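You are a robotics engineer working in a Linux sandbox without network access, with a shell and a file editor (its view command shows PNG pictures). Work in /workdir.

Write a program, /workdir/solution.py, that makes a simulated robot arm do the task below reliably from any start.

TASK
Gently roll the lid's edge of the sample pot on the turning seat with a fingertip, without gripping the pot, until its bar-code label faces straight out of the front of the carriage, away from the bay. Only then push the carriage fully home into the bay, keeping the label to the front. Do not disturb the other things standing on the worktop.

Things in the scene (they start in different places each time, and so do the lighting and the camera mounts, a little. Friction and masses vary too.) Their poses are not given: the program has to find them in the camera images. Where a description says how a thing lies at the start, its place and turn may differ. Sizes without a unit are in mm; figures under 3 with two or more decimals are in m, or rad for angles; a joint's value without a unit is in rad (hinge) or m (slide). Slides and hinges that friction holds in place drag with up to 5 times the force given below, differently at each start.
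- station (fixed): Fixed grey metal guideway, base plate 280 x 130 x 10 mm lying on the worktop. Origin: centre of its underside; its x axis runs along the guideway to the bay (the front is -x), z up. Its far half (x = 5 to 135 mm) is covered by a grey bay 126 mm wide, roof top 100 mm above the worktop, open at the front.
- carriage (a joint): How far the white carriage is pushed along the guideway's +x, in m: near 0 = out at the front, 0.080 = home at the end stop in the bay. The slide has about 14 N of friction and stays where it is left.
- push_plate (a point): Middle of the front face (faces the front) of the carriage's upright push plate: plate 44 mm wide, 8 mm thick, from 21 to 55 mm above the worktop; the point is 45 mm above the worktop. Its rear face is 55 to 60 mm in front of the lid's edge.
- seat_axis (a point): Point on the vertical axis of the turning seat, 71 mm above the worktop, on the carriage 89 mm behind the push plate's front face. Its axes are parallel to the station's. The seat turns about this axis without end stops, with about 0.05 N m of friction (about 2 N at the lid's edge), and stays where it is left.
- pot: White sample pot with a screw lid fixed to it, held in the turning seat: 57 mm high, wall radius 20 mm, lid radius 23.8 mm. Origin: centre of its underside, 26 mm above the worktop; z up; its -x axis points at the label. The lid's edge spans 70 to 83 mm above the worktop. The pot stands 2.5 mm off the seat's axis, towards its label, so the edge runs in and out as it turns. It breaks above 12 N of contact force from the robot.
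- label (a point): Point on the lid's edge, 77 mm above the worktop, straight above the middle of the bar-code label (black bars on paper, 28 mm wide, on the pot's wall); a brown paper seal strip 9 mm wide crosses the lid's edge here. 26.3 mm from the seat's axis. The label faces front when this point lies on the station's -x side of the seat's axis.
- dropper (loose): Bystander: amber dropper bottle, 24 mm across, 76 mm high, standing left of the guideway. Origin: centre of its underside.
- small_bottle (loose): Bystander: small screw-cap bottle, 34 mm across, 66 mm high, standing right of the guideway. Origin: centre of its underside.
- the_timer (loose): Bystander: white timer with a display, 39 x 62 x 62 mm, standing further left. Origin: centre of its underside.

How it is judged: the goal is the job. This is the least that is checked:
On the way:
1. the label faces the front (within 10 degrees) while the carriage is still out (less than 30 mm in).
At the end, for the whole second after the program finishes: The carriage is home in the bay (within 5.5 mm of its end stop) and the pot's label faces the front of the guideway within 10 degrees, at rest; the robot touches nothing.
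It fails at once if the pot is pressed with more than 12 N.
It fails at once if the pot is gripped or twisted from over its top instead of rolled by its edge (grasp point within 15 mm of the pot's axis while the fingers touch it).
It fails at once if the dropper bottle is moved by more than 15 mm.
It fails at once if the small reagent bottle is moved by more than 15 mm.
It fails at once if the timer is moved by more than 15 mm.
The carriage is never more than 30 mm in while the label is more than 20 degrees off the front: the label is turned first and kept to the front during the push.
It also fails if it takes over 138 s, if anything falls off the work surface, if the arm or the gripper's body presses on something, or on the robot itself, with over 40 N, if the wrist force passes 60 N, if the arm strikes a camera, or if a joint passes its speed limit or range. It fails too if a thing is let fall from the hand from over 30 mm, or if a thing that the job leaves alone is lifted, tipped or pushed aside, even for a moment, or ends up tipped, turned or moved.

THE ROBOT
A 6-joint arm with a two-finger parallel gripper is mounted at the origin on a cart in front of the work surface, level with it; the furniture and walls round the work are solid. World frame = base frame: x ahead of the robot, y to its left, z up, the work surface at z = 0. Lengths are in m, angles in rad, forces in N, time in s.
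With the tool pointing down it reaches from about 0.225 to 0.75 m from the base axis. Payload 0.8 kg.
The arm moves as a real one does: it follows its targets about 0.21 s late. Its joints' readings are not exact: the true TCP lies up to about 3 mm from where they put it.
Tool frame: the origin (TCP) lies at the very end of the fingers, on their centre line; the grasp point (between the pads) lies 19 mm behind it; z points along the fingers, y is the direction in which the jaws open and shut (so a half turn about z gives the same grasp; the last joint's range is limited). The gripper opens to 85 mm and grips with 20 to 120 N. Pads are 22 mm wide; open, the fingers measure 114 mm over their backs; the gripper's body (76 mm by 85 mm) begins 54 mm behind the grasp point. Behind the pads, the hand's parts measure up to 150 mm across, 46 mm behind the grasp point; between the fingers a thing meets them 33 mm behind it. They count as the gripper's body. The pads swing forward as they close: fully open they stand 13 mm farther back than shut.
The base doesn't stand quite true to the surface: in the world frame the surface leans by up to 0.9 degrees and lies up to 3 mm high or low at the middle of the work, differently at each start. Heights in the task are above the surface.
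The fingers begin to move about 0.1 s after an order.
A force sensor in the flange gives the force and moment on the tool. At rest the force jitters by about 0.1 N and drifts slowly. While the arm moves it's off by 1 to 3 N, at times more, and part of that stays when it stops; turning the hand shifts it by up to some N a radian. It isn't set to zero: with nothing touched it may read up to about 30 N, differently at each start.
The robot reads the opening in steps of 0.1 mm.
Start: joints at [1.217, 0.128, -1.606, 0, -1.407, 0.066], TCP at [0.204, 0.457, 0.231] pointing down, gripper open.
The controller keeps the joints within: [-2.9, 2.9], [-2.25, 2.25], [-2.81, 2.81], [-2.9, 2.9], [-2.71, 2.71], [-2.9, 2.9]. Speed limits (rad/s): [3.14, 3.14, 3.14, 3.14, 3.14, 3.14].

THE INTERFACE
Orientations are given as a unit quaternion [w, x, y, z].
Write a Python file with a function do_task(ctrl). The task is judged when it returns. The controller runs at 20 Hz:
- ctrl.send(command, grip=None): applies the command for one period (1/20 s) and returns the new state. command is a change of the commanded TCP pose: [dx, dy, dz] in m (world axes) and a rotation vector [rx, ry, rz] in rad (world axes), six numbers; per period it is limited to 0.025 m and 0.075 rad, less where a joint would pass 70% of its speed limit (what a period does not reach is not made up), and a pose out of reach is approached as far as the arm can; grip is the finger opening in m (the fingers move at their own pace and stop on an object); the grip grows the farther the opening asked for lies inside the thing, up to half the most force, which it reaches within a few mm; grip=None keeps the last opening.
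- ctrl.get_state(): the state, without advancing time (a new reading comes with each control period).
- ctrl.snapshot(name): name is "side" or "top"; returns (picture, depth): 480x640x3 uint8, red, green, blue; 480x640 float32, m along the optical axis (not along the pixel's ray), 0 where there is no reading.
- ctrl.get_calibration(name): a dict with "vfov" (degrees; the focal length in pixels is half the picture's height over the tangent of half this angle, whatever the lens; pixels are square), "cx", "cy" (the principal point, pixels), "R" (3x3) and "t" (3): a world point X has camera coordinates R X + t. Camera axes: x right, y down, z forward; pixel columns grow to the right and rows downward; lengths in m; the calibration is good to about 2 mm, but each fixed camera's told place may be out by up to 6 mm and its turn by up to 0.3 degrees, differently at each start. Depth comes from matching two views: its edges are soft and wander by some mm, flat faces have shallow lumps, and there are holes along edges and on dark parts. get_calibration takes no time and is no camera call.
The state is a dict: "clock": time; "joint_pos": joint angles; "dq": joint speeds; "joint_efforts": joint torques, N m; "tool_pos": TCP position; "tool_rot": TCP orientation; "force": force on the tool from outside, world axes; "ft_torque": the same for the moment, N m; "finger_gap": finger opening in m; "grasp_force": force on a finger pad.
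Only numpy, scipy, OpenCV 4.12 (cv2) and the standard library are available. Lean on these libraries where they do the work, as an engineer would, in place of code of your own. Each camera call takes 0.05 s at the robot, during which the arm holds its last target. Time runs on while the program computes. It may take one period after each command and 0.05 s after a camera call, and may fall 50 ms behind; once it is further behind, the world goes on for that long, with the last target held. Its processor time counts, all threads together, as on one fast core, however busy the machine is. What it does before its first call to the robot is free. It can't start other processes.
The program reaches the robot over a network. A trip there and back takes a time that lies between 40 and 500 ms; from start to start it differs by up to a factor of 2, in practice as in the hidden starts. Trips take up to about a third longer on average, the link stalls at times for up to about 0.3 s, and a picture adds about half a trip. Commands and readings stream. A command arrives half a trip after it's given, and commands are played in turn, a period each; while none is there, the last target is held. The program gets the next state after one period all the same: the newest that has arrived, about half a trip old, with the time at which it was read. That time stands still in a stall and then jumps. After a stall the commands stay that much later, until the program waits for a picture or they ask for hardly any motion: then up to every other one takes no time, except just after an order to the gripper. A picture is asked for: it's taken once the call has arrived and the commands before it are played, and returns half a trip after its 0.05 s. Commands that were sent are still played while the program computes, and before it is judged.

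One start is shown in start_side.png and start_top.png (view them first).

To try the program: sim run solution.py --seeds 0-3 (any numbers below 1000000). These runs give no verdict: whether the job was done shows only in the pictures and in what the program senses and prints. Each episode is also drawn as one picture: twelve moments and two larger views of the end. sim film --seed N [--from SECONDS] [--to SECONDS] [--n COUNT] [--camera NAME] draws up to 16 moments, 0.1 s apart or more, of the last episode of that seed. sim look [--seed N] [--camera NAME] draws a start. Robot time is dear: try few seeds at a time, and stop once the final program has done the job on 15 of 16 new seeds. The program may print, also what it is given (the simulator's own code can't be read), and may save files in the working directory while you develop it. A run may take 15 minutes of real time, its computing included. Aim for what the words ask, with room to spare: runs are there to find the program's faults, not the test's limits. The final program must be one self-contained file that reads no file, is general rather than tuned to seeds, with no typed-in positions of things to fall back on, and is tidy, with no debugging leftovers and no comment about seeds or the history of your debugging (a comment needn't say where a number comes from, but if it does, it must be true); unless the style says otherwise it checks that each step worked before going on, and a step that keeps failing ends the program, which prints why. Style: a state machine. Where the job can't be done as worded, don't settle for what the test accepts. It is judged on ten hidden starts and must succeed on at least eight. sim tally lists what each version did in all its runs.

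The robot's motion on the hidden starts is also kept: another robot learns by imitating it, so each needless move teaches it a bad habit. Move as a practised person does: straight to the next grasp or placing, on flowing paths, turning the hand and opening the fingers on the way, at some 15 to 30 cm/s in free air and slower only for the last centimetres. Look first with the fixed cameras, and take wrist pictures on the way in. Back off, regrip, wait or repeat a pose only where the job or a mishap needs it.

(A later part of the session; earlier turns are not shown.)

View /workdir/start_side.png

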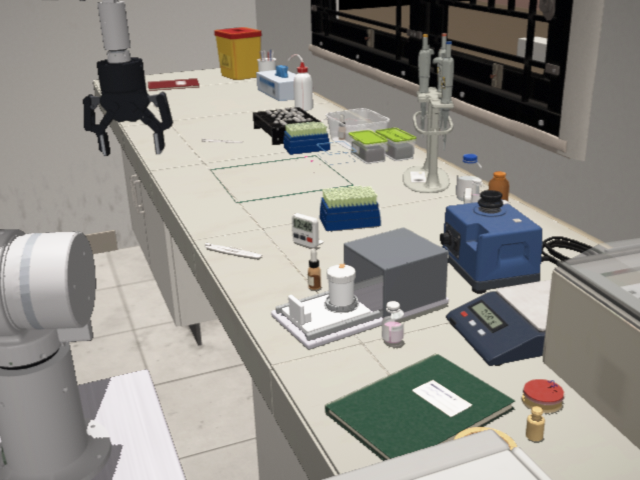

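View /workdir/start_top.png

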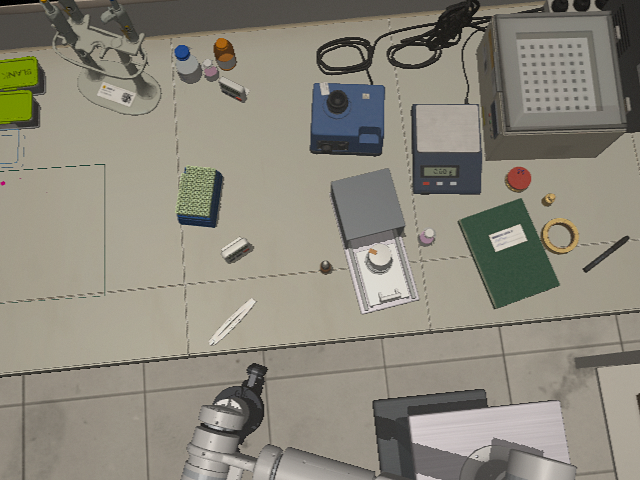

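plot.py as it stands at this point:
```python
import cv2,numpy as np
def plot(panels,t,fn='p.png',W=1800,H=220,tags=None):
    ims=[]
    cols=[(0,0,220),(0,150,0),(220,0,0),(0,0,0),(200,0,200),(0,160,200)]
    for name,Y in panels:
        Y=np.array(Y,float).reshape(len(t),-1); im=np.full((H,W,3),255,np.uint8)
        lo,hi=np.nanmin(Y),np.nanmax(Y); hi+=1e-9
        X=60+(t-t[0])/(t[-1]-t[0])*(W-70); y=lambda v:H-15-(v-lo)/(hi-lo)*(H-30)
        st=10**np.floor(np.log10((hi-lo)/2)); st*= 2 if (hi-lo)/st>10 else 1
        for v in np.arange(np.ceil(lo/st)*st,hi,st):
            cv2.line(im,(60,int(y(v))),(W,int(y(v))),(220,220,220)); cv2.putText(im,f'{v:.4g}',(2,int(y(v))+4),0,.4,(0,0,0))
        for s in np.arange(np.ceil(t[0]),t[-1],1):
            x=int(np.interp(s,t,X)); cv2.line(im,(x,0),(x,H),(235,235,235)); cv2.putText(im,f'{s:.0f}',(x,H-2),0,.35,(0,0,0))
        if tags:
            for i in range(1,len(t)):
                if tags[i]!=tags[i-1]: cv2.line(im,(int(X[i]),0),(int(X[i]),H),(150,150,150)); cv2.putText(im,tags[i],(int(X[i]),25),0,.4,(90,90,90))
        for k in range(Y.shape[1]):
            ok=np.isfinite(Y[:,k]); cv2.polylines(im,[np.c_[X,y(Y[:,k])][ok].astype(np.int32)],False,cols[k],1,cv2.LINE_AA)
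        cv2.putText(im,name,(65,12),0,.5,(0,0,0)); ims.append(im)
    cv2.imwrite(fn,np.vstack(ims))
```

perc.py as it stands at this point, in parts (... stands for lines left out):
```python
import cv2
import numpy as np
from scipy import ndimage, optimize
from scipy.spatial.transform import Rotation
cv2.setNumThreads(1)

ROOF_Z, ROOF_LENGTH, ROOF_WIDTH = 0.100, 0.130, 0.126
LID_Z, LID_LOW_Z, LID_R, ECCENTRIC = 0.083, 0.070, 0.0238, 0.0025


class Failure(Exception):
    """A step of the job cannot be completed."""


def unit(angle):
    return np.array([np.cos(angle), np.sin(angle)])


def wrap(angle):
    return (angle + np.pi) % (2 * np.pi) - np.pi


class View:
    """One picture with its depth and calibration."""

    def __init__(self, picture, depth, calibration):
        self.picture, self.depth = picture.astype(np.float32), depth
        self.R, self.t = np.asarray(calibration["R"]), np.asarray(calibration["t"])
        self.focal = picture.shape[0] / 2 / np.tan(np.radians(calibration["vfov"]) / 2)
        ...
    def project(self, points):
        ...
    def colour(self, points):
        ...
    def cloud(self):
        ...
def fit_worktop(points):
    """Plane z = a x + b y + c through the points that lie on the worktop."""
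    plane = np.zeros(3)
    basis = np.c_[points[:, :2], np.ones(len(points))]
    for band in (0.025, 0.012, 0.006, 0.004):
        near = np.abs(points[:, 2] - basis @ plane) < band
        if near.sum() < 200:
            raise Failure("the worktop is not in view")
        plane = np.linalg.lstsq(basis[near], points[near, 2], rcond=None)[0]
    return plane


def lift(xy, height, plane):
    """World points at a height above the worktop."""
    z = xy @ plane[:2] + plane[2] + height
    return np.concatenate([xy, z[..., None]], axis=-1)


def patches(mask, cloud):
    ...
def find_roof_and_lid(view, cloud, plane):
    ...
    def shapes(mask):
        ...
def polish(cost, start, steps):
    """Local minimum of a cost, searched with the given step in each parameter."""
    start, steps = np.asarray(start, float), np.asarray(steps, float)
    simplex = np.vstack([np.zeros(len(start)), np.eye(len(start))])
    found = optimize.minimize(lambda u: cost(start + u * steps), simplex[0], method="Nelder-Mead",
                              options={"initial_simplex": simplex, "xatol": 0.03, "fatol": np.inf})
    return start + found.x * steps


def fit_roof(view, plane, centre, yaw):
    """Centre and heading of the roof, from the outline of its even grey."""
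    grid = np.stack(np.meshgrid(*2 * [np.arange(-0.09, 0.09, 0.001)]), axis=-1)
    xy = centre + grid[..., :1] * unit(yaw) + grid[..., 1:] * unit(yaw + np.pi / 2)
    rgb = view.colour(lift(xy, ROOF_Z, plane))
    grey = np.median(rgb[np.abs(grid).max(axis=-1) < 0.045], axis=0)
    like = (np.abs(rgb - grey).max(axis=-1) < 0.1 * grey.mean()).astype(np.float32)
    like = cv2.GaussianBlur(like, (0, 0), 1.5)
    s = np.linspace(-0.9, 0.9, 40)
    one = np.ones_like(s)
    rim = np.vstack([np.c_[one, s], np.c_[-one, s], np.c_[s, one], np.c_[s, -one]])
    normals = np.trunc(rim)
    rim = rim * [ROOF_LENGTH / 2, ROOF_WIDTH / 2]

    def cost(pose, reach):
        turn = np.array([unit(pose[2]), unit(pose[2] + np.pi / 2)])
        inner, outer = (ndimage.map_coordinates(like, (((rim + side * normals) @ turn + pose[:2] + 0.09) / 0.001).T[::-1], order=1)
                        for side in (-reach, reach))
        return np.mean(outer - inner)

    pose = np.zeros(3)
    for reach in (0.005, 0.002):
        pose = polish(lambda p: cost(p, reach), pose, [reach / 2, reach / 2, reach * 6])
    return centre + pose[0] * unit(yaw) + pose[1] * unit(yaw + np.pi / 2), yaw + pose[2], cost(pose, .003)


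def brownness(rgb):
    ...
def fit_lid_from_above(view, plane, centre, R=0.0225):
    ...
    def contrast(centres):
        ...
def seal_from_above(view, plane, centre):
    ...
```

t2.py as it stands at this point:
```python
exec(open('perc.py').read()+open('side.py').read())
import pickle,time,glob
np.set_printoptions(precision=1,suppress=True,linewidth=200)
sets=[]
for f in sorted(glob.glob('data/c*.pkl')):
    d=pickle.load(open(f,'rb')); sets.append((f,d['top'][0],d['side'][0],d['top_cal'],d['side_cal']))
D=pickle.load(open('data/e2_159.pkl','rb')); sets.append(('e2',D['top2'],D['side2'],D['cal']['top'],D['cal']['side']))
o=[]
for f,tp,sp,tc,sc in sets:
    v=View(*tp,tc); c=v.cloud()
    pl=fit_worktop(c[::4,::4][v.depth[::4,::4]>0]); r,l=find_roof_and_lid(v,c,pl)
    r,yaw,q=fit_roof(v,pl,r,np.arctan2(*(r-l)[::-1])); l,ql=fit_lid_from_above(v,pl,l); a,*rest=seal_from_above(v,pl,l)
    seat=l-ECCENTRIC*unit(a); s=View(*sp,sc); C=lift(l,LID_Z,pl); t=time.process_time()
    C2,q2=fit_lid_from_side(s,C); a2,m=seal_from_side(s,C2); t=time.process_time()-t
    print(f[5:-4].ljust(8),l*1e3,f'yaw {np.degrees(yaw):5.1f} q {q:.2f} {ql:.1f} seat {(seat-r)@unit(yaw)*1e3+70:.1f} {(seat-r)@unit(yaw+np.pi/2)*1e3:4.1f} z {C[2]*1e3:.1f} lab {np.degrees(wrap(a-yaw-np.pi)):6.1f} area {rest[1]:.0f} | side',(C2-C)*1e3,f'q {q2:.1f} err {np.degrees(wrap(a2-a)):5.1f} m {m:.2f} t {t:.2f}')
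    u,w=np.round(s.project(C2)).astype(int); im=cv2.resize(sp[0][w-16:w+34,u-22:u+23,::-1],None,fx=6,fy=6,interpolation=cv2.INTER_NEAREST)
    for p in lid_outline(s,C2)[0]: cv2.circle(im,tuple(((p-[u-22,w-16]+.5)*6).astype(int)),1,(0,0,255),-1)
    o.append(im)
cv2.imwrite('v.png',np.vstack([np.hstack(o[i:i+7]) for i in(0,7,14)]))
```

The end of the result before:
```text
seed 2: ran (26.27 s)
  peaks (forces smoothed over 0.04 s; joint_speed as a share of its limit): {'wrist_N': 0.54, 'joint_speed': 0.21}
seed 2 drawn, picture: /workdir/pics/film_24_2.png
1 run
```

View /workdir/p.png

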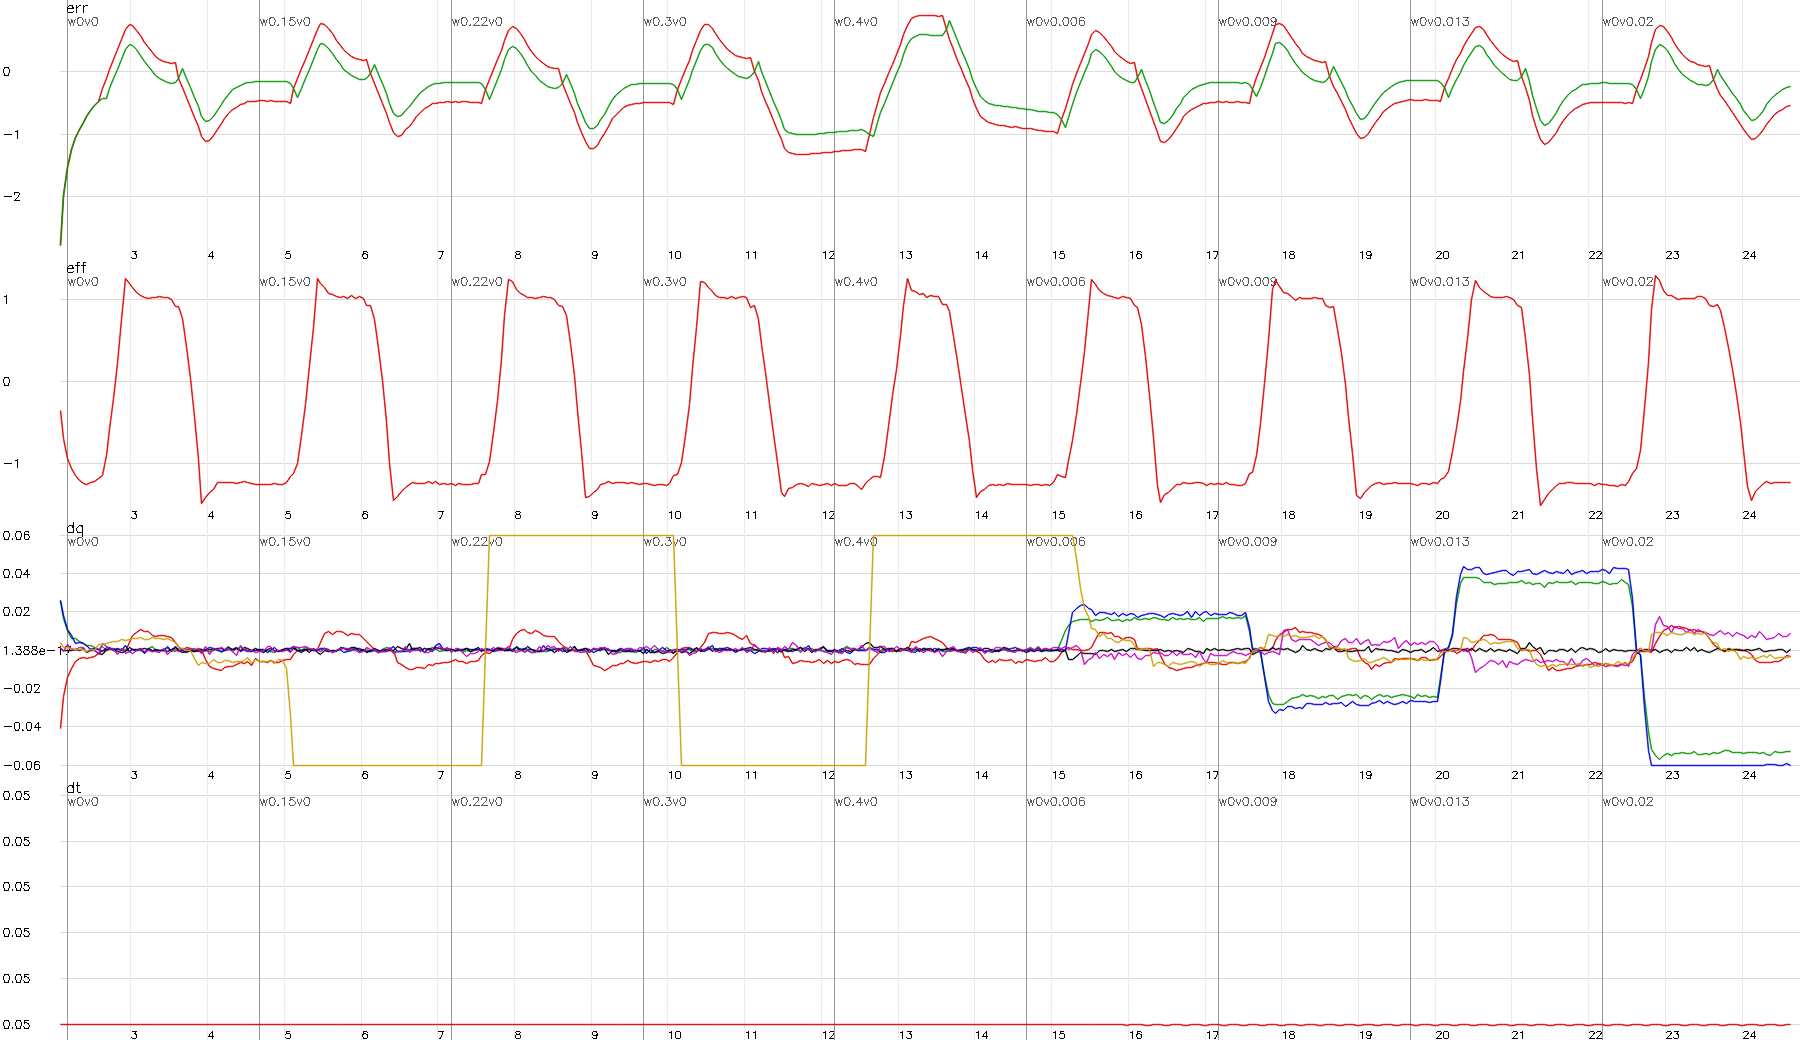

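```bash
cd /workdir; cat > solution.py <<'E'
"""Roll a sample pot's label to the front with a fingertip, then push its carriage into the bay.

A state machine:

    SURVEY -> APPROACH -> TOUCH -> ROLL -> LEAVE -> INSPECT -> PUSH -> WITHDRAW -> DONE
                 ^                                     |
                 +------- label not at the front ------+

The shut fingers make one flat fingertip. It rests on the lid's edge and travels round the seat's
axis, turning as it goes, while the pad's force reading keeps the pressure light.

Motion is planned in the seat frame: origin on the worktop under the seat's axis, x out of the
front of the carriage, z square to the worktop. A pose is (x, y, z, bearing); at bearing b the
fingertip's face suits the point of the lid that lies at angle b from the front.
"""
from enum import Enum, auto

import cv2
import numpy as np
from scipy import interpolate, ndimage, optimize
from scipy.spatial.transform import Rotation

cv2.setNumThreads(1)

PERIOD = 0.05
DEG = np.pi / 180

# The station and the pot (m); heights are above the worktop.
ROOF_Z, ROOF_LENGTH, ROOF_WIDTH = 0.100, 0.130, 0.126
LID_Z, LID_THICKNESS, LID_R, POT_R, ECCENTRIC = 0.083, 0.013, 0.0238, 0.020, 0.0025
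RIM_R = 0.023                   # the lid's top as the cameras see it
SEAL_WIDTH, SEAL_INNER_R, SEAL_RAISE = 0.009, 0.008, 0.001
SEAT_TO_PLATE = 0.089
HOME_TO_ROOF = 0.0355           # seat's axis to the roof's centre, with the carriage home
SLIDE_TRAVEL = 0.080

# The hand.
FACE_OFFSET = 0.011             # TCP to the fingertip's face
FACE_REACH = 0.008              # how far the lid may roll from the middle of that face
SENSOR_TO_TIP = 0.175
CONTACT_STIFFNESS = 11e3        # N/m, against the measured TCP position
TARGET_STIFFNESS = 4.3e3        # N/m, against the commanded one

# Motion.
FREE_SPEED, FREE_TURN_RATE = 0.19, 0.9      # means over a move, m/s and rad/s
ROLL_Z, PUSH_Z, STANDOFF = 0.068, 0.036, 0.008
TOUCH_SPEED, TOUCH_LEAD = 0.004, 0.0014
ROLL_RATE = 0.25                # rad/s; above about 0.3 the servos stop cancelling joint friction
PUSH_SPEED, CREEP_SPEED = 0.06, 0.005

# Forces (N).
TOUCH_FORCE, SLIP_FORCE = 0.3, 3.0
ROLL_FORCE, ROLL_FORCE_MAX, POT_FORCE_MAX = 6.0, 8.0, 10.0
STOP_FORCE_RISE, PUSH_FORCE_MAX = 3.0, 45.0

LABEL_TOLERANCE = 5 * DEG
HOME_TOLERANCE = 0.004
MAX_LOOKS, MAX_STROKES = 3, 4


class Failure(Exception):
    """A step of the job cannot be completed."""


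class NotSeen(Failure):
    """A picture does not show what was looked for."""


def unit(angle):
    return np.array([np.cos(angle), np.sin(angle)])


def angle_of(vector):
    return np.arctan2(vector[1], vector[0])


def wrap(angle):
    return (angle + np.pi) % (2 * np.pi) - np.pi


def mean_angle(a, b):
    return wrap(a + wrap(b - a) / 2)


def square_grid(half_size, step):
    axis = np.arange(-half_size, half_size + step / 2, step)
    return np.stack(np.meshgrid(axis, axis), axis=-1)


def polish(cost, start, steps):
    """Local minimum of a cost, searched with the given step in each parameter."""
    start, steps = np.asarray(start, float), np.asarray(steps, float)
    simplex = np.vstack([np.zeros(len(start)), np.eye(len(start))])
    found = optimize.minimize(lambda u: cost(start + u * steps), simplex[0], method="Nelder-Mead",
                              options={"initial_simplex": simplex, "xatol": 0.03, "fatol": np.inf})
    return start + found.x * steps


# ---------------------------------------------------------------- vision

class View:
    """One picture with its depth and calibration."""

    def __init__(self, picture, depth, calibration):
        self.picture, self.depth = picture.astype(np.float32), depth
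        self.R, self.t = np.asarray(calibration["R"]), np.asarray(calibration["t"])
        self.focal = picture.shape[0] / 2 / np.tan(calibration["vfov"] * DEG / 2)
        self.principal = np.array([calibration["cx"], calibration["cy"]])
        self.eye = -self.R.T @ self.t

    def project(self, points):
        local = points @ self.R.T + self.t
        return local[..., :2] / local[..., 2:] * self.focal + self.principal

    def rays(self, pixels):
        """World directions through pixels, scaled to unit depth."""
        slopes = (pixels - self.principal) / self.focal
        return slopes @ self.R[:2] + self.R[2]

    def sample(self, pixels):
        rows = pixels.astype(np.float32).reshape(-1, *pixels.shape[-2:])
        rgb = cv2.remap(self.picture, rows, None, cv2.INTER_LINEAR, borderMode=cv2.BORDER_REPLICATE)
        return rgb.reshape(*pixels.shape[:-1], 3)

    def colour(self, points):
        return self.sample(self.project(points))

    def cloud(self):
        """World point of every pixel, NaN where there is no depth."""
        pixels = np.dstack(np.indices(self.depth.shape)[::-1])
        return self.eye + self.rays(pixels) * np.where(self.depth > 0, self.depth, np.nan)[..., None]


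def brownness(rgb):
    return (rgb[..., 0] - rgb[..., 2]) / (rgb.mean(axis=-1) + 1)


def fit_worktop(cloud):
    """The worktop as (a, b, c) in z = a x + b y + c."""
    points = cloud[::4, ::4].reshape(-1, 3)
    points = points[np.isfinite(points[:, 2])]
    basis = np.c_[points[:, :2], np.ones(len(points))]
    plane = np.zeros(3)
    for band in (0.025, 0.012, 0.006, 0.004):
        near = np.abs(points[:, 2] - basis @ plane) < band
        if near.sum() < 200:
            raise NotSeen("the worktop is not in view")
        plane = np.linalg.lstsq(basis[near], points[near, 2], rcond=None)[0]
    return plane


def above(plane, xy, height):
    """World points at a height above the worktop."""
    z = xy @ plane[:2] + plane[2] + height
    return np.concatenate([xy, z[..., None]], axis=-1)


def patch_centres(mask, cloud, size, slack):
    """Centres of the patches of a mask that measure about `size` both ways."""
    mask = cv2.morphologyEx(mask.astype(np.uint8), cv2.MORPH_CLOSE, np.ones((3, 3)))
    labels, _ = ndimage.label(cv2.morphologyEx(mask, cv2.MORPH_OPEN, np.ones((5, 5))))
    centres = []
    for number, box in enumerate(ndimage.find_objects(labels), start=1):
        xy = cloud[box][labels[box] == number][:, :2]
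        centre, sides, _ = cv2.minAreaRect(xy[np.isfinite(xy[:, 0])].astype(np.float32))
        if np.abs(np.subtract(sides, size)).max() < slack:
            centres.append(np.array(centre))
    return centres


def find_roof_and_lid(view, cloud, plane):
    """Centres of the bay's grey roof (roughly) and of the round white lid in front of it."""
    height = np.nan_to_num(cloud[..., 2] - cloud[..., :2] @ plane[:2] - plane[2])
    height = np.where(view.depth > 0, cv2.medianBlur(height.astype(np.float32), 3), 0)
    red, green, blue = cv2.split(view.picture)
    neutral = np.minimum(np.minimum(red, green), blue) > 0.6 * np.maximum(np.maximum(red, green), blue)
    roofs = patch_centres(neutral & (np.abs(height - ROOF_Z) < 0.008), cloud, ROOF_WIDTH, 0.03)
    discs = patch_centres(np.abs(height - LID_Z) < 0.010, cloud, 1.8 * LID_R, 0.018)
    reach = HOME_TO_ROOF + SLIDE_TRAVEL
    pairs = [(roof, *fit_lid_from_above(view, plane, disc)) for roof in roofs for disc in discs
             if -0.035 < np.linalg.norm(roof - disc) - reach < 0.015]
    if not pairs:
        raise NotSeen("no bay with a pot in front of it")
    roof, lid, _ = max(pairs, key=lambda pair: pair[2])
    return roof, lid


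def fit_lid_from_above(view, plane, guess):
    """Centre of the lid, and the contrast of its outline."""
    ring = unit(np.arange(0, 360, 5) * DEG).T

    def contrast(centres):
        inner, outer = (view.colour(above(plane, centres[..., None, :] + r * ring, LID_Z))
                        for r in (RIM_R - 0.0012, RIM_R + 0.0012))
        return np.sqrt(np.clip((inner - outer).mean(axis=-1), 0, 60)).mean(axis=-1)

    candidates = guess + square_grid(0.008, 0.001).reshape(-1, 2)
    centre = polish(lambda c: -contrast(c), candidates[np.argmax(contrast(candidates))], [0.0005] * 2)
    return centre, contrast(centre)


def fit_roof(view, plane, guess, heading):
    """Centre and heading of the roof, from the outline of its even grey."""
    half_size, cell = 0.09, 0.001
    grid = square_grid(half_size, cell)
    axes = np.array([unit(heading), unit(heading + np.pi / 2)])
    rgb = view.colour(above(plane, guess + grid @ axes, ROOF_Z))
    grey = np.median(rgb[np.abs(grid).max(axis=-1) < half_size / 2], axis=0)
    like = (np.abs(rgb - grey).max(axis=-1) < 0.1 * grey.mean()).astype(np.float32)
    like = cv2.GaussianBlur(like, (0, 0), 1.5)
    run, end = np.linspace(-0.9, 0.9, 40), np.ones(40)
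    square = np.vstack([np.c_[end, run], np.c_[-end, run], np.c_[run, end], np.c_[run, -end]])
    rim, normals = square * [ROOF_LENGTH / 2, ROOF_WIDTH / 2], np.trunc(square)

    def contrast(pose, reach):
        turn = np.array([unit(pose[2]), unit(pose[2] + np.pi / 2)])
        inner, outer = ((rim + side * normals) @ turn + pose[:2] for side in (-reach, reach))
        cells = (np.array([inner, outer]) + half_size) / cell
        inside, outside = ndimage.map_coordinates(like, [cells[..., 1], cells[..., 0]], order=1)
        return np.mean(inside - outside)

    pose = np.zeros(3)
    for reach in (0.005, 0.002):
        pose = polish(lambda p: -contrast(p, reach), pose, [reach / 2, reach / 2, reach * 6])
    if contrast(pose, 0.003) < 0.4:
        raise NotSeen("the bay's roof has no clear outline")
    return guess + pose[:2] @ axes, heading + pose[2]


def seal_from_above(view, plane, lid):
    """World heading from the lid's centre to the seal strip."""
    cell = 0.0005
    grid = square_grid(RIM_R, cell)
    on_lid = np.linalg.norm(grid, axis=-1) < RIM_R - 0.001
    brown = brownness(view.colour(above(plane, lid + grid, LID_Z)))
    weight = np.clip((brown - np.median(brown[on_lid]) - 0.15) / 0.4, 0, 1) * on_lid
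    if not 0.4 < weight.sum() * cell ** 2 / (SEAL_WIDTH * (RIM_R - SEAL_INNER_R)) < 1.6:
        raise NotSeen("no seal strip on the lid from above")
    return angle_of(np.tensordot(weight, grid, 2))


def fit_lid_from_side(view, guess, search):
    """Centre of the lid's top, within `search` pixels of a guess and at the guess's depth."""
    facing = angle_of(view.eye - guess)
    ring = np.c_[unit(np.arange(0, 360, 7.5) * DEG).T, np.zeros(48)]
    rim = view.project(guess + RIM_R * ring)
    tangents = np.roll(rim, 1, axis=0) - np.roll(rim, -1, axis=0)
    normals = tangents[:, ::-1] * [-1, 1] / np.linalg.norm(tangents, axis=1, keepdims=True)
    normals *= np.sign(np.sum(normals * (rim - view.project(guess)), axis=1, keepdims=True))
    profile = [(LID_R, drop) for drop in np.linspace(0.003, 0.012, 5)]
    profile += [(POT_R, drop) for drop in np.linspace(0.018, 0.045, 9)]
    flanks = view.project(guess + np.array([[*(side * r * unit(facing + np.pi / 2)), -drop]
                                            for side in (-1, 1) for r, drop in profile]))
    outline = np.vstack([rim, flanks])
    normals = np.vstack([normals, np.tile([1, 0], (len(flanks), 1))])

    def contrast(shifts):
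        inner, outer = (view.sample(shifts[..., None, :] + outline + side * normals) for side in (-0.8, 0.8))
        step = inner - outer
        bright_top = np.maximum(step[..., :len(rim), :].mean(axis=-1), 0)
        any_edge = np.abs(step[..., len(rim):, :]).mean(axis=-1)
        return np.sqrt(np.concatenate([bright_top, any_edge], axis=-1) + 4).mean(axis=-1)

    candidates = square_grid(search, 0.5).reshape(-1, 2)
    shift = polish(lambda s: -contrast(s), candidates[np.argmax(contrast(candidates))], [0.3] * 2)
    if contrast(shift) < 4:
        raise NotSeen("the pot has no clear outline from the side")
    return view.eye + view.rays(view.project(guess) + shift) * (view.R[2] @ (guess - view.eye))


def range_to_pot(view, lid):
    """The lid's centre, slid along its line of sight to where the depth of the pot's wall puts it."""
    bearings = angle_of(view.eye - lid) + np.linspace(-0.5, 0.5, 9)
    wall = lid + np.array([[*(POT_R * unit(b)), -drop] for b in bearings for drop in np.linspace(0.02, 0.04, 9)])
    u, v = np.round(view.project(wall)).astype(int).T
    misses = view.depth[v, u] - (wall - view.eye) @ view.R[2]
    misses = misses[np.abs(misses) < 0.025]
    if len(misses) < 10:
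        return lid
    return lid + np.median(misses) * view.rays(view.project(lid))


def seal_from_side(view, lid):
    """World heading of the seal strip: the one at which a drawn strip best matches the picture."""
    half, fine = 24, 4
    corner = np.round(view.project(lid)).astype(int) - half
    ticks = (np.arange(2 * half * fine) + 0.5) / fine - 0.5
    rays = view.rays(corner + np.stack(np.meshgrid(ticks, ticks), axis=-1))
    eye = view.eye - lid - [0, 0, SEAL_RAISE]

    top = eye - rays * eye[2] / rays[..., 2:]
    on_top = np.linalg.norm(top[..., :2], axis=-1) < LID_R
    a, b = np.sum(rays[..., :2] ** 2, axis=-1), rays[..., :2] @ eye[:2]
    discriminant = b * b - a * (eye[:2] @ eye[:2] - LID_R ** 2)
    edge = eye - rays * ((b + np.sqrt(np.maximum(discriminant, 0))) / a)[..., None]
    on_lid = on_top | ((discriminant > 0) & (edge[..., 2] < 0) & (edge[..., 2] > -LID_THICKNESS))
    xy = np.where(on_top[..., None], top, edge)[..., :2]

    def as_pixels(mask):
        small = cv2.resize(mask.astype(np.float32), (2 * half, 2 * half), interpolation=cv2.INTER_AREA)
        return cv2.GaussianBlur(small, (0, 0), 0.5)

    inside = as_pixels(on_lid) > 0.9
    brown = brownness(view.sample(corner + np.dstack(np.indices(inside.shape)[::-1])))[inside]

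    def match(heading):
        strip = (np.abs(xy @ unit(heading + np.pi / 2)) < SEAL_WIDTH / 2) & (xy @ unit(heading) > SEAL_INNER_R)
        return np.corrcoef(as_pixels(strip & on_lid)[inside], brown)[0, 1]

    rough = max(np.arange(0, 360, 12) * DEG, key=match)
    heading = max(rough + np.arange(-10, 11) * DEG, key=match)
    if not match(heading) > 0.55:
        raise NotSeen("no seal strip on the lid from the side")
    return heading


class Scene:
    """The station and the pot, as the two fixed cameras find them at the start."""

    def __init__(self, top, side):
        cloud = top.cloud()
        plane = fit_worktop(cloud)
        roof, lid = find_roof_and_lid(top, cloud, plane)
        roof, heading = fit_roof(top, plane, roof, angle_of(roof - lid))
        lid_from_top = above(plane, lid, LID_Z)
        lid_from_side = fit_lid_from_side(side, lid_from_top, search=14)
        seals = seal_from_above(top, plane, lid), seal_from_side(side, lid_from_side)
        seal = mean_angle(*seals) if abs(wrap(seals[0] - seals[1])) < 12 * DEG else seals[0]
        off_axis = np.r_[ECCENTRIC * unit(seal), 0]

        seat_to_roof = roof - lid + off_axis[:2]
        self.front = mean_angle(heading, angle_of(seat_to_roof)) + np.pi
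        self.label = wrap(seal - self.front)
        self.travel = np.linalg.norm(seat_to_roof) - HOME_TO_ROOF
        self.seat_from_side = lid_from_side - off_axis

        # Each camera is placed a few millimetres wrong, so both are averaged; the lid's known
        # height is a third opinion on z.
        self.origin = (lid_from_top + range_to_pot(side, lid_from_side)) / 2 - off_axis - [0, 0, LID_Z]
        self.origin[2] *= 2 / 3
        self.axes = Rotation.from_rotvec([plane[1], -plane[0], 0]) * Rotation.from_euler("z", self.front)

    def label_from_side(self, side):
        lid = fit_lid_from_side(side, self.seat_from_side, search=5)
        return wrap(seal_from_side(side, lid) - self.front)


# ---------------------------------------------------------------- motion

class Arm:
    """The arm, commanded and read in the seat frame."""

    DOWN = Rotation.from_euler("y", np.pi)

    def __init__(self, ctrl, scene):
        self.ctrl, self.origin, self.axes = ctrl, scene.origin, scene.axes
        self.state = ctrl.get_state()
        self.fresh = True
        self.target = self.pose()
        self.attitude = self.tool_rotation()
        self.lean = (self.attitude * self.upright(self.target[3]).inv()).as_rotvec()

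    def tool_rotation(self):
        return Rotation.from_quat(np.roll(self.state["tool_rot"], -1))

    def upright(self, bearing):
        return self.axes * Rotation.from_euler("z", bearing) * self.DOWN

    def pose(self):
        outward = (self.axes.inv() * self.tool_rotation()).apply([-1, 0, 0])
        return np.r_[self.axes.inv().apply(self.state["tool_pos"] - self.origin), angle_of(outward)]

    def press(self):
        """Force on the fingertip; the reading is the mean over the two pads."""
        return 2 * self.state["grasp_force"]

    def shear(self):
        """Untared sideways and upward force on the fingertip, from the wrist sensor."""
        moment = self.tool_rotation().inv().apply(self.state["ft_torque"])
        return np.array([moment[0] / SENSOR_TO_TIP, self.state["force"][2]])

    def step(self, target, grip=None):
        """Command a pose for one period. The lean the hand started with fades out."""
        self.lean *= 0.85
        attitude = Rotation.from_rotvec(self.lean) * self.upright(target[3])
        command = np.r_[self.axes.apply(target[:3] - self.target[:3]), (attitude * self.attitude.inv()).as_rotvec()]
        clock = self.state["clock"]
        self.state = self.ctrl.send(command, grip)
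        self.fresh = self.state["clock"] > clock
        self.target, self.attitude = np.array(target), attitude

    def glide(self, controls, bearing, grip=None):
        """Sweep along the Bezier curve from the present target through `controls`, turning on the way."""
        curve = interpolate.BPoly(np.vstack([self.target[:3], *controls])[:, None], [0, 1])
        knots = np.linspace(0, 1, 200)
        lengths = np.r_[0, np.cumsum(np.linalg.norm(np.diff(curve(knots), axis=0), axis=1))]
        first, turn, turn_share = self.target[3], bearing - self.target[3], 0.9
        duration = max(lengths[-1] / FREE_SPEED, abs(turn) / (FREE_TURN_RATE * turn_share), 3 * np.sqrt(lengths[-1]))
        for phase in np.linspace(0, 1, int(duration / PERIOD) + 2)[1:]:
            point = curve(np.interp(ease(phase) * lengths[-1], lengths, knots))
            self.step(np.r_[point, first + turn * ease(min(phase / turn_share, 1))], grip)
            grip = None

    def catch_up(self, within):
        """Let the arm come within a distance of its target."""
        for _ in periods(3, "the arm does not reach its target"):
            if np.linalg.norm((self.pose() - self.target)[:3]) < within:
                return
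            self.step(self.target)


def ease(phase):
    return phase * phase * (3 - 2 * phase)


def periods(seconds, complaint):
    """Count control periods; running out of them is a failure."""
    yield from range(int(seconds / PERIOD))
    raise Failure(complaint)


class SeatFilter:
    """Kalman filter for the place of the seat's axis, as the fingertip feels it."""

    def __init__(self):
        self.xy = np.zeros(2)
        self.covariance = np.eye(2) * 0.004 ** 2

    def observe(self, direction, distance):
        """The axis lies `distance` from the origin, measured along `direction`."""
        self.covariance += np.eye(2) * 0.00004 ** 2
        spread = self.covariance @ direction
        gain = spread / (direction @ spread + 0.00015 ** 2)
        self.xy = self.xy + gain * (distance - direction @ self.xy)
        self.covariance -= np.outer(gain, spread)


# ---------------------------------------------------------------- the job

class State(Enum):
    SURVEY = auto()
    APPROACH = auto()
    TOUCH = auto()
    ROLL = auto()
    LEAVE = auto()
    INSPECT = auto()
    PUSH = auto()
    WITHDRAW = auto()
    DONE = auto()


class Job:
    """One method for each state; each returns the next state."""

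    def __init__(self, ctrl):
        self.ctrl = ctrl
        self.scene = self.arm = None
        self.seat = SeatFilter()
        self.label = 0.0            # the label's angle from the front
        self.sense = 1.0            # which way the present stroke turns the pot
        self.arc_end = 0.0          # the bearing it must not pass
        self.tare = np.zeros(2)
        self.slipped = False
        self.strokes = 0

    def run(self):
        handlers = {State.SURVEY: self.survey, State.APPROACH: self.approach, State.TOUCH: self.touch,
                    State.ROLL: self.roll, State.LEAVE: self.leave, State.INSPECT: self.inspect,
                    State.PUSH: self.push, State.WITHDRAW: self.withdraw}
        state = State.SURVEY
        try:
            while state is not State.DONE:
                state = handlers[state]()
            print("Done: the label faces the front and the carriage is home.")
        except Failure as failure:
            print(f"Stopped in {state.name}: {failure}.")
            if self.arm is not None and self.arm.press() > 0:
                self.back_away()

    def look(self, read, *cameras):
        """Read new pictures, trying again if they do not show what is wanted."""
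        for looks_left in reversed(range(MAX_LOOKS)):
            try:
                return read(*(View(*self.ctrl.snapshot(c), self.ctrl.get_calibration(c)) for c in cameras))
            except NotSeen:
                if not looks_left:
                    raise

    def edge_radius(self, bearing):
        """How far the lid reaches from the seat's axis in the direction of a bearing."""
        return LID_R + ECCENTRIC * np.cos(self.label - bearing)

    def lid_centre(self):
        return self.seat.xy + ECCENTRIC * unit(self.label)

    def back_away(self):
        here, out = self.arm.target[:3], np.r_[unit(self.arm.target[3]), 0]
        self.arm.glide([here + 0.025 * out, here + 0.03 * out + [0, 0, 0.07]], self.arm.target[3])

    def survey(self):
        self.ctrl.send(np.zeros(6))
        self.scene = self.look(Scene, "top", "side")
        self.label = self.scene.label
        self.arm = Arm(self.ctrl, self.scene)
        return State.APPROACH

    def approach(self):
        """Plan a stroke and bring the shut fingers to just outside the lid's edge, where it begins."""
        if self.strokes == MAX_STROKES:
            raise Failure(f"the label is still {self.label / DEG:.0f} degrees off after {self.strokes} strokes")
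        self.strokes += 1
        self.sense = -np.sign(self.label)

        # The stroke keeps to the lid's front half, clear of the bay, and to the half that faces the
        # robot: beyond that the base joint reverses, and its friction lifts the finger off the lid.
        robot = angle_of(self.scene.axes.inv().apply(-self.scene.origin))
        arc = np.clip(robot + np.array([-93, 93]) * DEG, -90 * DEG, 90 * DEG)
        bearing = np.clip(self.label, *arc)
        self.arc_end = arc[1] if self.sense > 0 else arc[0]

        # What the arc cannot give is made up by letting the lid roll along the fingertip's face.
        shortfall = abs(self.label) - abs(self.arc_end - bearing)
        head_start = np.clip(shortfall * LID_R / 2, 0, FACE_REACH / 2)
        out, along = unit(bearing), self.sense * unit(bearing + np.pi / 2)
        goal = np.r_[self.lid_centre() + (LID_R + FACE_OFFSET + STANDOFF) * out - head_start * along, ROLL_Z]
        outside = goal + np.r_[0.012 * out, 0]
        controls = [outside + [0, 0, 0.15], outside + [0, 0, 0.06], outside, goal]
        if self.arm.target[2] < ROOF_Z:
            controls = [self.arm.target[:3] + [0.01, 0, 0.08], outside + [0, 0, 0.04], outside, goal]
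        self.arm.glide(controls, bearing, grip=0.0)
        self.arm.catch_up(0.003)
        if self.arm.state["finger_gap"] > 0.002:
            raise Failure("the fingers did not shut")
        return State.TOUCH

    def touch(self):
        """Close in on the lid. The target never leads the arm by enough to harm the pot."""
        arm, out = self.arm, unit(self.arm.target[3])
        start, untouched = arm.target[:2], [arm.shear()]
        for _ in periods(20, "the fingertip does not advance"):
            if arm.press() > TOUCH_FORCE:
                self.tare = np.median(untouched[-15:], axis=0)
                return State.ROLL
            if (start - arm.target[:2]) @ out > STANDOFF + 0.014:
                raise Failure("the fingertip does not meet the lid")
            untouched.append(arm.shear())
            lead = (arm.pose() - arm.target)[:2] @ out
            arm.step(arm.target - np.r_[out, 0, 0] * np.clip(TOUCH_LEAD - lead, 0, TOUCH_SPEED * PERIOD))

    def roll(self):
        """Carry the lid's edge round under light pressure until the label is at the front."""
        arm, sense = self.arm, self.sense
        start = last = arm.pose()
        wanted, trim, rate, height = ROLL_FORCE, 0.0, 0.0, ROLL_Z
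        self.slipped = False
        for count in periods(35, "the pot does not turn under a safe pressure"):
            pose, press = arm.pose(), arm.press()
            if arm.fresh:
                self.follow_lid(last, pose, press, under_way=abs(pose[3] - start[3]) > 2 * DEG)
                last = pose
                drag, lift = arm.shear() - self.tare
                needed = np.clip(1.9 * abs(drag), ROLL_FORCE, ROLL_FORCE_MAX)
                allowed = np.sqrt(max(POT_FORCE_MAX ** 2 - drag ** 2, ROLL_FORCE ** 2))
                wanted += 0.1 * (min(needed, allowed) - wanted)
                if count > 10:
                    trim += 0.035 * (press - wanted) / TARGET_STIFFNESS
                # Yielding up and down keeps the friction free for turning the lid.
                height = np.clip(height + 6e-6 * lift, ROLL_Z - 0.002, ROLL_Z + 0.002)

            # Turns that are commanded but not yet seen count as made.
            bearing = arm.target[3]
            in_flight = sense * (bearing - pose[3])
            arc_left = max(sense * (self.arc_end - bearing), 0)
            along = sense * unit(bearing + np.pi / 2)
            on_face = (arm.target[:2] - self.lid_centre()) @ along
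            face_left = max(FACE_REACH - on_face, 0) / LID_R
            to_go = np.clip(-sense * self.label - in_flight, 0, arc_left + face_left)
            if to_go < 0.3 * DEG and in_flight < 1.5 * DEG:
                return State.LEAVE

            # Slow at first, while the axis is little known, and whenever the pressure is off.
            pace = min(ROLL_RATE, 0.1 + abs(pose[3] - start[3]), np.sqrt(0.5 * to_go))
            pace *= np.clip(2 - abs(press - wanted) / 1.4, 0, 1)
            rate = min(pace, rate + 0.03)
            turn = min(rate * PERIOD, to_go)
            swing = turn * min(1, arc_left / max(to_go, 1e-9))

            offset = arm.target[:2] - self.seat.xy
            radial = offset @ unit(bearing)
            sideways = offset @ unit(bearing + np.pi / 2) + sense * (turn - swing) * LID_R
            depth = self.edge_radius(pose[3]) + FACE_OFFSET - wanted / TARGET_STIFFNESS + trim
            radial += np.clip(depth - radial, -0.00015, 0.0005)
            bearing += sense * swing
            xy = self.seat.xy + radial * unit(bearing) + sideways * unit(bearing + np.pi / 2)
            arm.step(np.r_[xy, height, bearing])

    def follow_lid(self, last, pose, press, under_way):
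        """Update the label's angle and the seat's axis from one step of the fingertip."""
        bearing = (last[3] + pose[3]) / 2
        if press > SLIP_FORCE:
            rolled = (pose - last)[:2] @ unit(bearing + np.pi / 2) - FACE_OFFSET * (pose[3] - last[3])
            self.label += rolled / self.edge_radius(bearing)
        elif under_way:
            self.slipped = True
        if press > 0:
            out = unit(pose[3])
            face = pose[:2] @ out - FACE_OFFSET + press / CONTACT_STIFFNESS
            self.seat.observe(out, face - self.edge_radius(pose[3]))

    def leave(self):
        """Lift off the lid and swing over the push plate, to stand before it."""
        here, out = self.arm.target[:3], np.r_[unit(self.arm.target[3]), 0]
        goal = np.r_[self.seat.xy + [SEAT_TO_PLATE + FACE_OFFSET + STANDOFF, 0], PUSH_Z]
        self.arm.glide([here + 0.03 * out, here + 0.02 * out + [0.04, 0, 0.05],
                        goal + [0.025, 0, 0.07], goal + [0.015, 0, 0.01], goal], 0.0)
        return State.INSPECT

    def inspect(self):
        """Check the label with the side camera before anything is pushed."""
        seen = self.look(self.scene.label_from_side, "side")
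        agreed = not self.slipped and abs(wrap(seen - self.label)) < 8 * DEG
        self.label = mean_angle(seen, self.label) if agreed else seen
        return State.PUSH if abs(self.label) < LABEL_TOLERANCE else State.APPROACH

    def push(self):
        """Push the carriage in, creeping at the end until the stop is felt."""
        arm = self.arm
        home = self.seat.xy[0] + SEAT_TO_PLATE + FACE_OFFSET - self.scene.travel
        speed, drags = 0.0, []
        for _ in periods(20, "the carriage does not reach its end stop"):
            press, short = arm.press(), arm.pose()[0] - home
            if short > HOME_TOLERANCE and press > TOUCH_FORCE:
                drags.append(press)
            drag = np.median(drags[-20:]) if drags else 0.0
            if short < HOME_TOLERANCE and drags and press > drag + STOP_FORCE_RISE:
                return State.WITHDRAW
            if press > PUSH_FORCE_MAX:
                raise Failure(f"the carriage jams {short * 1000:.0f} mm short of home")
            if short < -2 * HOME_TOLERANCE:
                raise Failure("no end stop is felt where it should be")
            run = max(arm.target[0] + drag / TARGET_STIFFNESS - home - 0.002, 0)
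            pace = min(PUSH_SPEED, np.sqrt(CREEP_SPEED ** 2 + 0.2 * run))
            speed = min(pace if press < 0.75 * PUSH_FORCE_MAX else CREEP_SPEED, speed + 0.008)
            arm.step(arm.target - [speed * PERIOD, 0, 0, 0])

    def withdraw(self):
        self.back_away()
        self.arm.catch_up(0.005)
        if self.arm.press() > 0:
            raise Failure("the fingers still touch something")
        return State.DONE


def do_task(ctrl):
    Job(ctrl).run()
E
cat > t5.py <<'E'
from solution import *
import pickle,glob,time
np.set_printoptions(precision=1,suppress=True,linewidth=200)
class C:
    def __init__(s): s.p=np.array([.2036,.4563,.2307]); s.R=Rotation.from_quat([.8389,.5442,0,0]); s.t=0; s.log=[]
    def get_state(s): return dict(clock=s.t,tool_pos=s.p,tool_rot=np.roll(s.R.as_quat(),1),grasp_force=0,finger_gap=0)
    def send(s,c,g=None): s.p=s.p+c[:3]; s.R=Rotation.from_rotvec(c[3:])*s.R; s.t+=.05; s.log.append((np.r_[J.arm.pose()],c)); return s.get_state()
def report(name,lid):
    P=np.array([l[0] for l in c.log]); U=np.array([l[1] for l in c.log]); c.log=[]
    P=np.array([np.interp(np.arange(0,len(P)-1,.2),np.arange(len(P)),P[:,k]) for k in range(4)]).T
    g=np.array([(a,b) for a in np.linspace(-.011,.011,5) for b in np.linspace(-.0145,.0145,9)])
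    X=P[:,None,:2]+g[None,:,:1]*unit(P[:,3]).T[:,None]+g[None,:,1:]*unit(P[:,3]+np.pi/2).T[:,None]; z=P[:,2:3]
    dl=np.hypot(np.maximum(np.linalg.norm(X-lid,axis=-1)-LID_R,0),np.maximum(z-LID_Z,0)).min(1)
    box=lambda x0,x1,w,h:np.sqrt(np.maximum(np.maximum(x0-X[...,0],X[...,0]-x1),0)**2+np.maximum(abs(X[...,1])-w,0)**2+np.maximum(z-h,0)**2).min()*1e3
    side=np.hypot(np.maximum(.075-abs(X[...,1]),0),np.maximum(z-.076,0)).min()*1e3
    hi=P[:,2]>LID_Z-.002
    return f"{name} T {len(U)*.05:.1f} v {np.linalg.norm(U[:,:3],axis=1).max()*20:.2f} w {np.linalg.norm(U[:,3:],axis=1).max():.3f} lid {dl[25:].min()*1e3:.0f}/{dl[hi].min()*1e3 if hi.any() else 0:.0f} plate {box(.07,.089,.022,.055):.0f} bay {box(-.17,-.039,.063,.1):.0f} side {side:.0f}"
for f in sorted(glob.glob('data/c*.pkl')):
    d=pickle.load(open(f,'rb')); t=time.process_time()
    S=Scene(View(*d['top'][0],d['top_cal']),View(*d['side'][0],d['side_cal'])); t=time.process_time()-t
    c=C(); J=Job(c); J.scene=S; J.label=S.label; J.arm=Arm(c,S); J.approach(); a=report('app',J.lid_centre())
    b0=J.arm.target[3]; b=np.clip(b0-S.label,-np.pi/2,np.pi/2); J.label=0
    J.arm.step(np.r_[J.lid_centre()+.0348*unit(b),ROLL_Z,b]); c.log=[]; J.leave(); l=report('leave',J.lid_centre())
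    J.label=.2*np.sign(S.label)*(1+5*(len(f)%2)); J.approach(); r=report('re',J.lid_centre())
    print(f"{t:.2f} lab {S.label/DEG:.0f} b {b0/DEG:.0f}>{b/DEG:.0f} tr {S.travel*1e3:.0f}",a,'|',l,'|',r)
E
python3 t5.py
```

```text
0.12 lab 160 b 90>-70 tr 76 app T 2.4 v 0.28 w 0.022 lid 9/15 plate 60 bay 22 side 14 | leave T 1.6 v 0.16 w 0.065 lid 11/23 plate 9 bay 36 side 12 | re T 1.5 v 0.15 w 0.067 lid 9/16 plate 5 bay 38 side 12
0.09 lab -81 b -57>25 tr 72 app T 3.0 v 0.21 w 0.067 lid 9/15 plate 36 bay 45 side 14 | leave T 1.2 v 0.18 w 0.031 lid 16/31 plate 9 bay 57 side 38 | re T 1.2 v 0.17 w 0.066 lid 9/18 plate 6 bay 46 side 15
0.14 lab -142 b -74>69 tr 80 app T 3.1 v 0.23 w 0.067 lid 9/16 plate 51 bay 32 side 12 | leave T 1.5 v 0.17 w 0.067 lid 11/24 plate 9 bay 37 side 12 | re T 1.5 v 0.15 w 0.067 lid 9/16 plate 5 bay 38 side 12
0.12 lab 173 b 90>-83 tr 73 app T 2.2 v 0.28 w 0.014 lid 9/15 plate 64 bay 18 side 15 | leave T 1.8 v 0.14 w 0.067 lid 9/19 plate 9 bay 30 side 11 | re T 1.1 v 0.17 w 0.016 lid 9/22 plate 8 bay 71 side 49
0.12 lab 95 b 90>-5 tr 75 app T 2.2 v 0.28 w 0.008 lid 9/15 plate 59 bay 24 side 13 | leave T 1.2 v 0.18 w 0.006 lid 16/32 plate 9 bay 64 side 55 | re T 1.1 v 0.17 w 0.016 lid 9/22 plate 8 bay 71 side 49
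0.12 lab -149 b -61>88 tr 69 app T 2.9 v 0.19 w 0.066 lid 9/15 plate 41 bay 40 side 14 | leave T 1.9 v 0.14 w 0.067 lid 8/18 plate 8 bay 28 side 11 | re T 1.1 v 0.17 w 0.016 lid 9/22 plate 8 bay 71 side 49
0.13 lab -125 b -54>71 tr 73 app T 2.9 v 0.20 w 0.067 lid 9/15 plate 34 bay 45 side 16 | leave T 1.6 v 0.16 w 0.067 lid 11/23 plate 9 bay 36 side 12 | re T 1.2 v 0.18 w 0.065 lid 9/18 plate 6 bay 48 side 16
0.12 lab 117 b 90>-27 tr 77 app T 2.5 v 0.28 w 0.009 lid 9/15 plate 60 bay 23 side 13 | leave T 1.2 v 0.19 w 0.034 lid 16/31 plate 9 bay 56 side 36 | re T 1.1 v 0.17 w 0.016 lid 9/22 plate 8 bay 71 side 49
0.11 lab -91 b -59>33 tr 77 app T 2.9 v 0.19 w 0.067 lid 9/15 plate 38 bay 43 side 14 | leave T 1.2 v 0.19 w 0.041 lid 17/31 plate 9 bay 54 side 31 | re T 1.1 v 0.17 w 0.016 lid 9/22 plate 8 bay 71 side 49
0.10 lab -164 b -48>90 tr 69 app T 2.7 v 0.20 w 0.067 lid 9/15 plate 34 bay 44 side 17 | leave T 2.0 v 0.14 w 0.067 lid 8/17 plate 8 bay 27 side 12 | re T 1.1 v 0.17 w 0.016 lid 9/22 plate 8 bay 71 side 49
0.10 lab -91 b -55>36 tr 79 app T 2.8 v 0.21 w 0.067 lid 9/15 plate 34 bay 46 side 15 | leave T 1.2 v 0.18 w 0.044 lid 15/30 plate 9 bay 52 side 28 | re T 1.1 v 0.17 w 0.016 lid 9/22 plate 8 bay 71 side 49
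0.09 lab -75 b -57>18 tr 78 app T 3.0 v 0.21 w 0.067 lid 9/15 plate 36 bay 45 side 14 | leave T 1.2 v 0.18 w 0.023 lid 16/32 plate 9 bay 60 side 43 | re T 1.1 v 0.17 w 0.016 lid 9/22 plate 8 bay 71 side 49
0.09 lab -137 b -52>85 tr 71 app T 2.8 v 0.20 w 0.067 lid 9/16 plate 33 bay 46 side 17 | leave T 1.9 v 0.14 w 0.067 lid 8/19 plate 8 bay 29 side 11 | re T 1.1 v 0.17 w 0.016 lid 9/22 plate 8 bay 71 side 49
0.09 lab -62 b -62>0 tr 70 app T 2.6 v 0.27 w 0.067 lid 9/16 plate 40 bay 42 side 13 | leave T 1.2 v 0.18 w 0.000 lid 16/32 plate 9 bay 65 side 60 | re T 1.1 v 0.17 w 0.016 lid 9/22 plate 8 bay 71 side 49
0.10 lab 151 b 90>-61 tr 74 app T 2.8 v 0.28 w 0.007 lid 9/15 plate 60 bay 22 side 14 | leave T 1.4 v 0.18 w 0.065 lid 13/25 plate 9 bay 41 side 15 | re T 1.1 v 0.17 w 0.016 lid 9/22 plate 8 bay 71 side 49
0.12 lab -128 b -54>74 tr 78 app T 2.9 v 0.21 w 0.067 lid 9/15 plate 34 bay 45 side 16 | leave T 1.6 v 0.16 w 0.067 lid 10/22 plate 9 bay 34 side 11 | re T 1.1 v 0.17 w 0.016 lid 9/22 plate 8 bay 71 side 49
0.12 lab 151 b 90>-61 tr 78 app T 2.9 v 0.28 w 0.010 lid 9/15 plate 60 bay 22 side 14 | leave T 1.4 v 0.18 w 0.066 lid 13/25 plate 9 bay 40 side 14 | re T 1.1 v 0.17 w 0.016 lid 9/22 plate 8 bay 71 side 49
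0.13 lab -179 b -73>90 tr 81 app T 2.9 v 0.22 w 0.067 lid 9/16 plate 53 bay 29 side 12 | leave T 2.0 v 0.14 w 0.067 lid 8/17 plate 8 bay 27 side 12 | re T 1.1 v 0.17 w 0.016 lid 9/22 plate 8 bay 71 side 49
0.14 lab -74 b -61>12 tr 80 app T 2.9 v 0.22 w 0.067 lid 9/16 plate 39 bay 43 side 13 | leave T 1.2 v 0.18 w 0.016 lid 16/32 plate 9 bay 62 side 48 | re T 1.1 v 0.17 w 0.016 lid 9/22 plate 8 bay 71 side 49
0.12 lab 153 b 90>-63 tr 71 app T 2.6 v 0.28 w 0.018 lid 9/15 plate 60 bay 22 side 14 | leave T 1.4 v 0.17 w 0.066 lid 13/24 plate 9 bay 39 side 14 | re T 1.1 v 0.17 w 0.016 lid 9/22 plate 8 bay 71 side 49
```

```bash
cd /workdir; cat > dev.py <<'E'

import pickle
TRUTH=True
class Dev(Job):
    L=[]; tag=''; pics=[]
    def __init__(s,ctrl):
        super().__init__(ctrl)
        for n in 'survey approach touch roll leave inspect push withdraw'.split():
            def w(n=n,f=getattr(s,n)):
                s.tag=n; b=s.label; r=f(); P=[x['press'] for x in s.L if x['tag']==n and x['k']==s.strokes]
                msg=f"{n} t={s.arm.state['clock']:.1f}"
                if n in('survey','roll','inspect'): msg+=f" label {s.label/DEG:.1f}"
                if n=='roll': msg+=f" N {min(P[20:] or [0]):.1f}..{max(P):.1f} seat {np.round(s.seat.xy*1e3,1)} slip {s.slipped} T {np.abs(np.array([x['sh'] for x in s.L if x['tag']==n])).max(0).round(1)}"
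                if n=='push': msg+=f" drag {np.median(P):.1f} short {(s.arm.pose()[0]-s.seat.xy[0]-.1+s.scene.travel)*1e3:.1f}"
                s.out.append(msg); return r
            setattr(s,n,w)
        s.out=[]; st=Arm.step
        def step(a,t,grip=None):
            st(a,t,grip); s.L.append(dict(t=a.state['clock'],tag=s.tag,k=s.strokes,cmd=a.target,pose=a.pose(),press=a.press(),sh=a.shear()-s.tare,seat=s.seat.xy,label=s.label,st=a.state))
        Arm.step=step
    def look(s,read,*c):
        def rd(*v):
            r=read(*v); s.pics.append([(x.picture.astype(np.uint8),x.depth,s.ctrl.get_calibration(n)) for x,n in zip(v,c)])
            if c==('side',): s.out.append(f'SIDE {r/DEG:.1f}')
            return r
        return super().look(rd,*c)
    def inspect(s):
        r=super().inspect()
        if TRUTH and r is State.PUSH:
            g=s.arm.target[:3].copy(); s.arm.glide([g+[.02,0,.08],g+[.06,.14,.1]],0); s.arm.catch_up(.01)
            def rd(v):
                c=v.cloud(); pl=fit_worktop(c); _,l=find_roof_and_lid(v,c,pl); return wrap(seal_from_above(v,pl,l)-s.scene.front)
            try: s.out.append(f"TOP {s.look(rd,'top')/DEG:.1f}")
            except NotSeen as e: s.out.append(str(e))
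            s.arm.glide([g+[.03,0,.1],g+[.015,0,.02],g],0)
        return r
def do_task(ctrl):
    j=Dev(ctrl)
    try: j.run()
    finally:
        k=int(abs(ctrl.get_calibration('top')['t'][0])*1e6); print(k,' | '.join(j.out))
        pickle.dump(dict(L=j.L,pics=j.pics,out=j.out),open(f'/workdir/data/r{k}.pkl','wb'))
E
cat > pr.py <<'E'
from plot import *; import pickle,sys
pan=[]
ims=[]
for f in sys.argv[1:]:
    L=pickle.load(open(f'data/r{f}.pkl','rb'))['L']; L=[x for x in L if x['tag'] in('touch','roll')]; g=lambda k:np.array([s[k] for s in L])
    t=g('t'); c=g('cmd'); p=g('pose'); s=g('seat'); u=lambda a:np.c_[np.cos(a),np.sin(a)]
    face=((p[:,:2]-s[-1]-.0025*u(g('label')))*u(p[:,3]+np.pi/2)).sum(1)*1e3
    plot([(f+' N,T,Fz',np.c_[g('press'),np.clip(g('sh'),-6,6)]),('seat x,y; on face; z; bearing/10',np.c_[s*1e3,face,(c[:,2]-.068)*1e3,np.degrees(p[:,3])/10])],t,tags=list(g('tag')),H=230)
    ims.append(cv2.imread('p.png'))
cv2.imwrite('p.png',np.vstack(ims))
E
cat solution.py dev.py > x.py; sim run x.py --seeds 0-2
```

```text
seed 0: ran (27.2 s, 0.07 s of it while the program computed)
  peaks (forces smoothed over 0.04 s; joint_speed as a share of its limit): {'wrist_N': 31.14, 'joint_speed': 0.28}
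  printed:
    Done: the label faces the front and the carriage is home.
    329303 survey t=0.9 label -81.3 | approach t=4.3 | touch t=9.0 | roll t=16.5 label -1.3 N 4.4..7.7 seat [3. 3.] slip False T [2.6 2.9] | leave t=17.7 | SIDE 4.4 | TOP 5.1 | inspect t=21.7 label 1.5 | push t=24.3 drag 14.5 short 0.9 | withdraw t=25.6
seed 1: ran (30.18 s, 0.08 s of it while the program computed)
  peaks (forces smoothed over 0.04 s; joint_speed as a share of its limit): {'wrist_N': 28.75, 'joint_speed': 0.39}
  printed:
    Done: the label faces the front and the carriage is home.
    322478 survey t=0.8 label 159.9 | approach t=3.6 | touch t=6.1 | roll t=19.3 label 1.7 N 4.1..6.2 seat [2.2 0.6] slip False T [3.3 4. ] | leave t=20.8 | SIDE 0.9 | TOP 1.5 | inspect t=24.6 label 1.3 | push t=27.4 drag 14.6 short -0.1 | withdraw t=28.6
seed 2: ran (33.11 s, 0.08 s of it while the program computed)
  peaks (forces smoothed over 0.04 s; joint_speed as a share of its limit): {'wrist_N': 30.54, 'joint_speed': 0.48}
  printed:
    Done: the label faces the front and the carriage is home.
    333204 survey t=1.1 label -124.9 | approach t=4.5 | touch t=9.9 | roll t=21.3 label -1.3 N 4.1..8.0 seat [3.7 4.5] slip False T [3.8 2.9] | leave t=22.9 | SIDE 2.3 | TOP 2.9 | inspect t=27.2 label 0.5 | push t=30.1 drag 14.4 short 0.3 | withdraw t=31.5
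seed 0 drawn, picture: /workdir/pics/film_27_0.png
seed 1 drawn, picture: /workdir/pics/film_27_1.png
seed 2 drawn, picture: /workdir/pics/film_27_2.png
3 run
```

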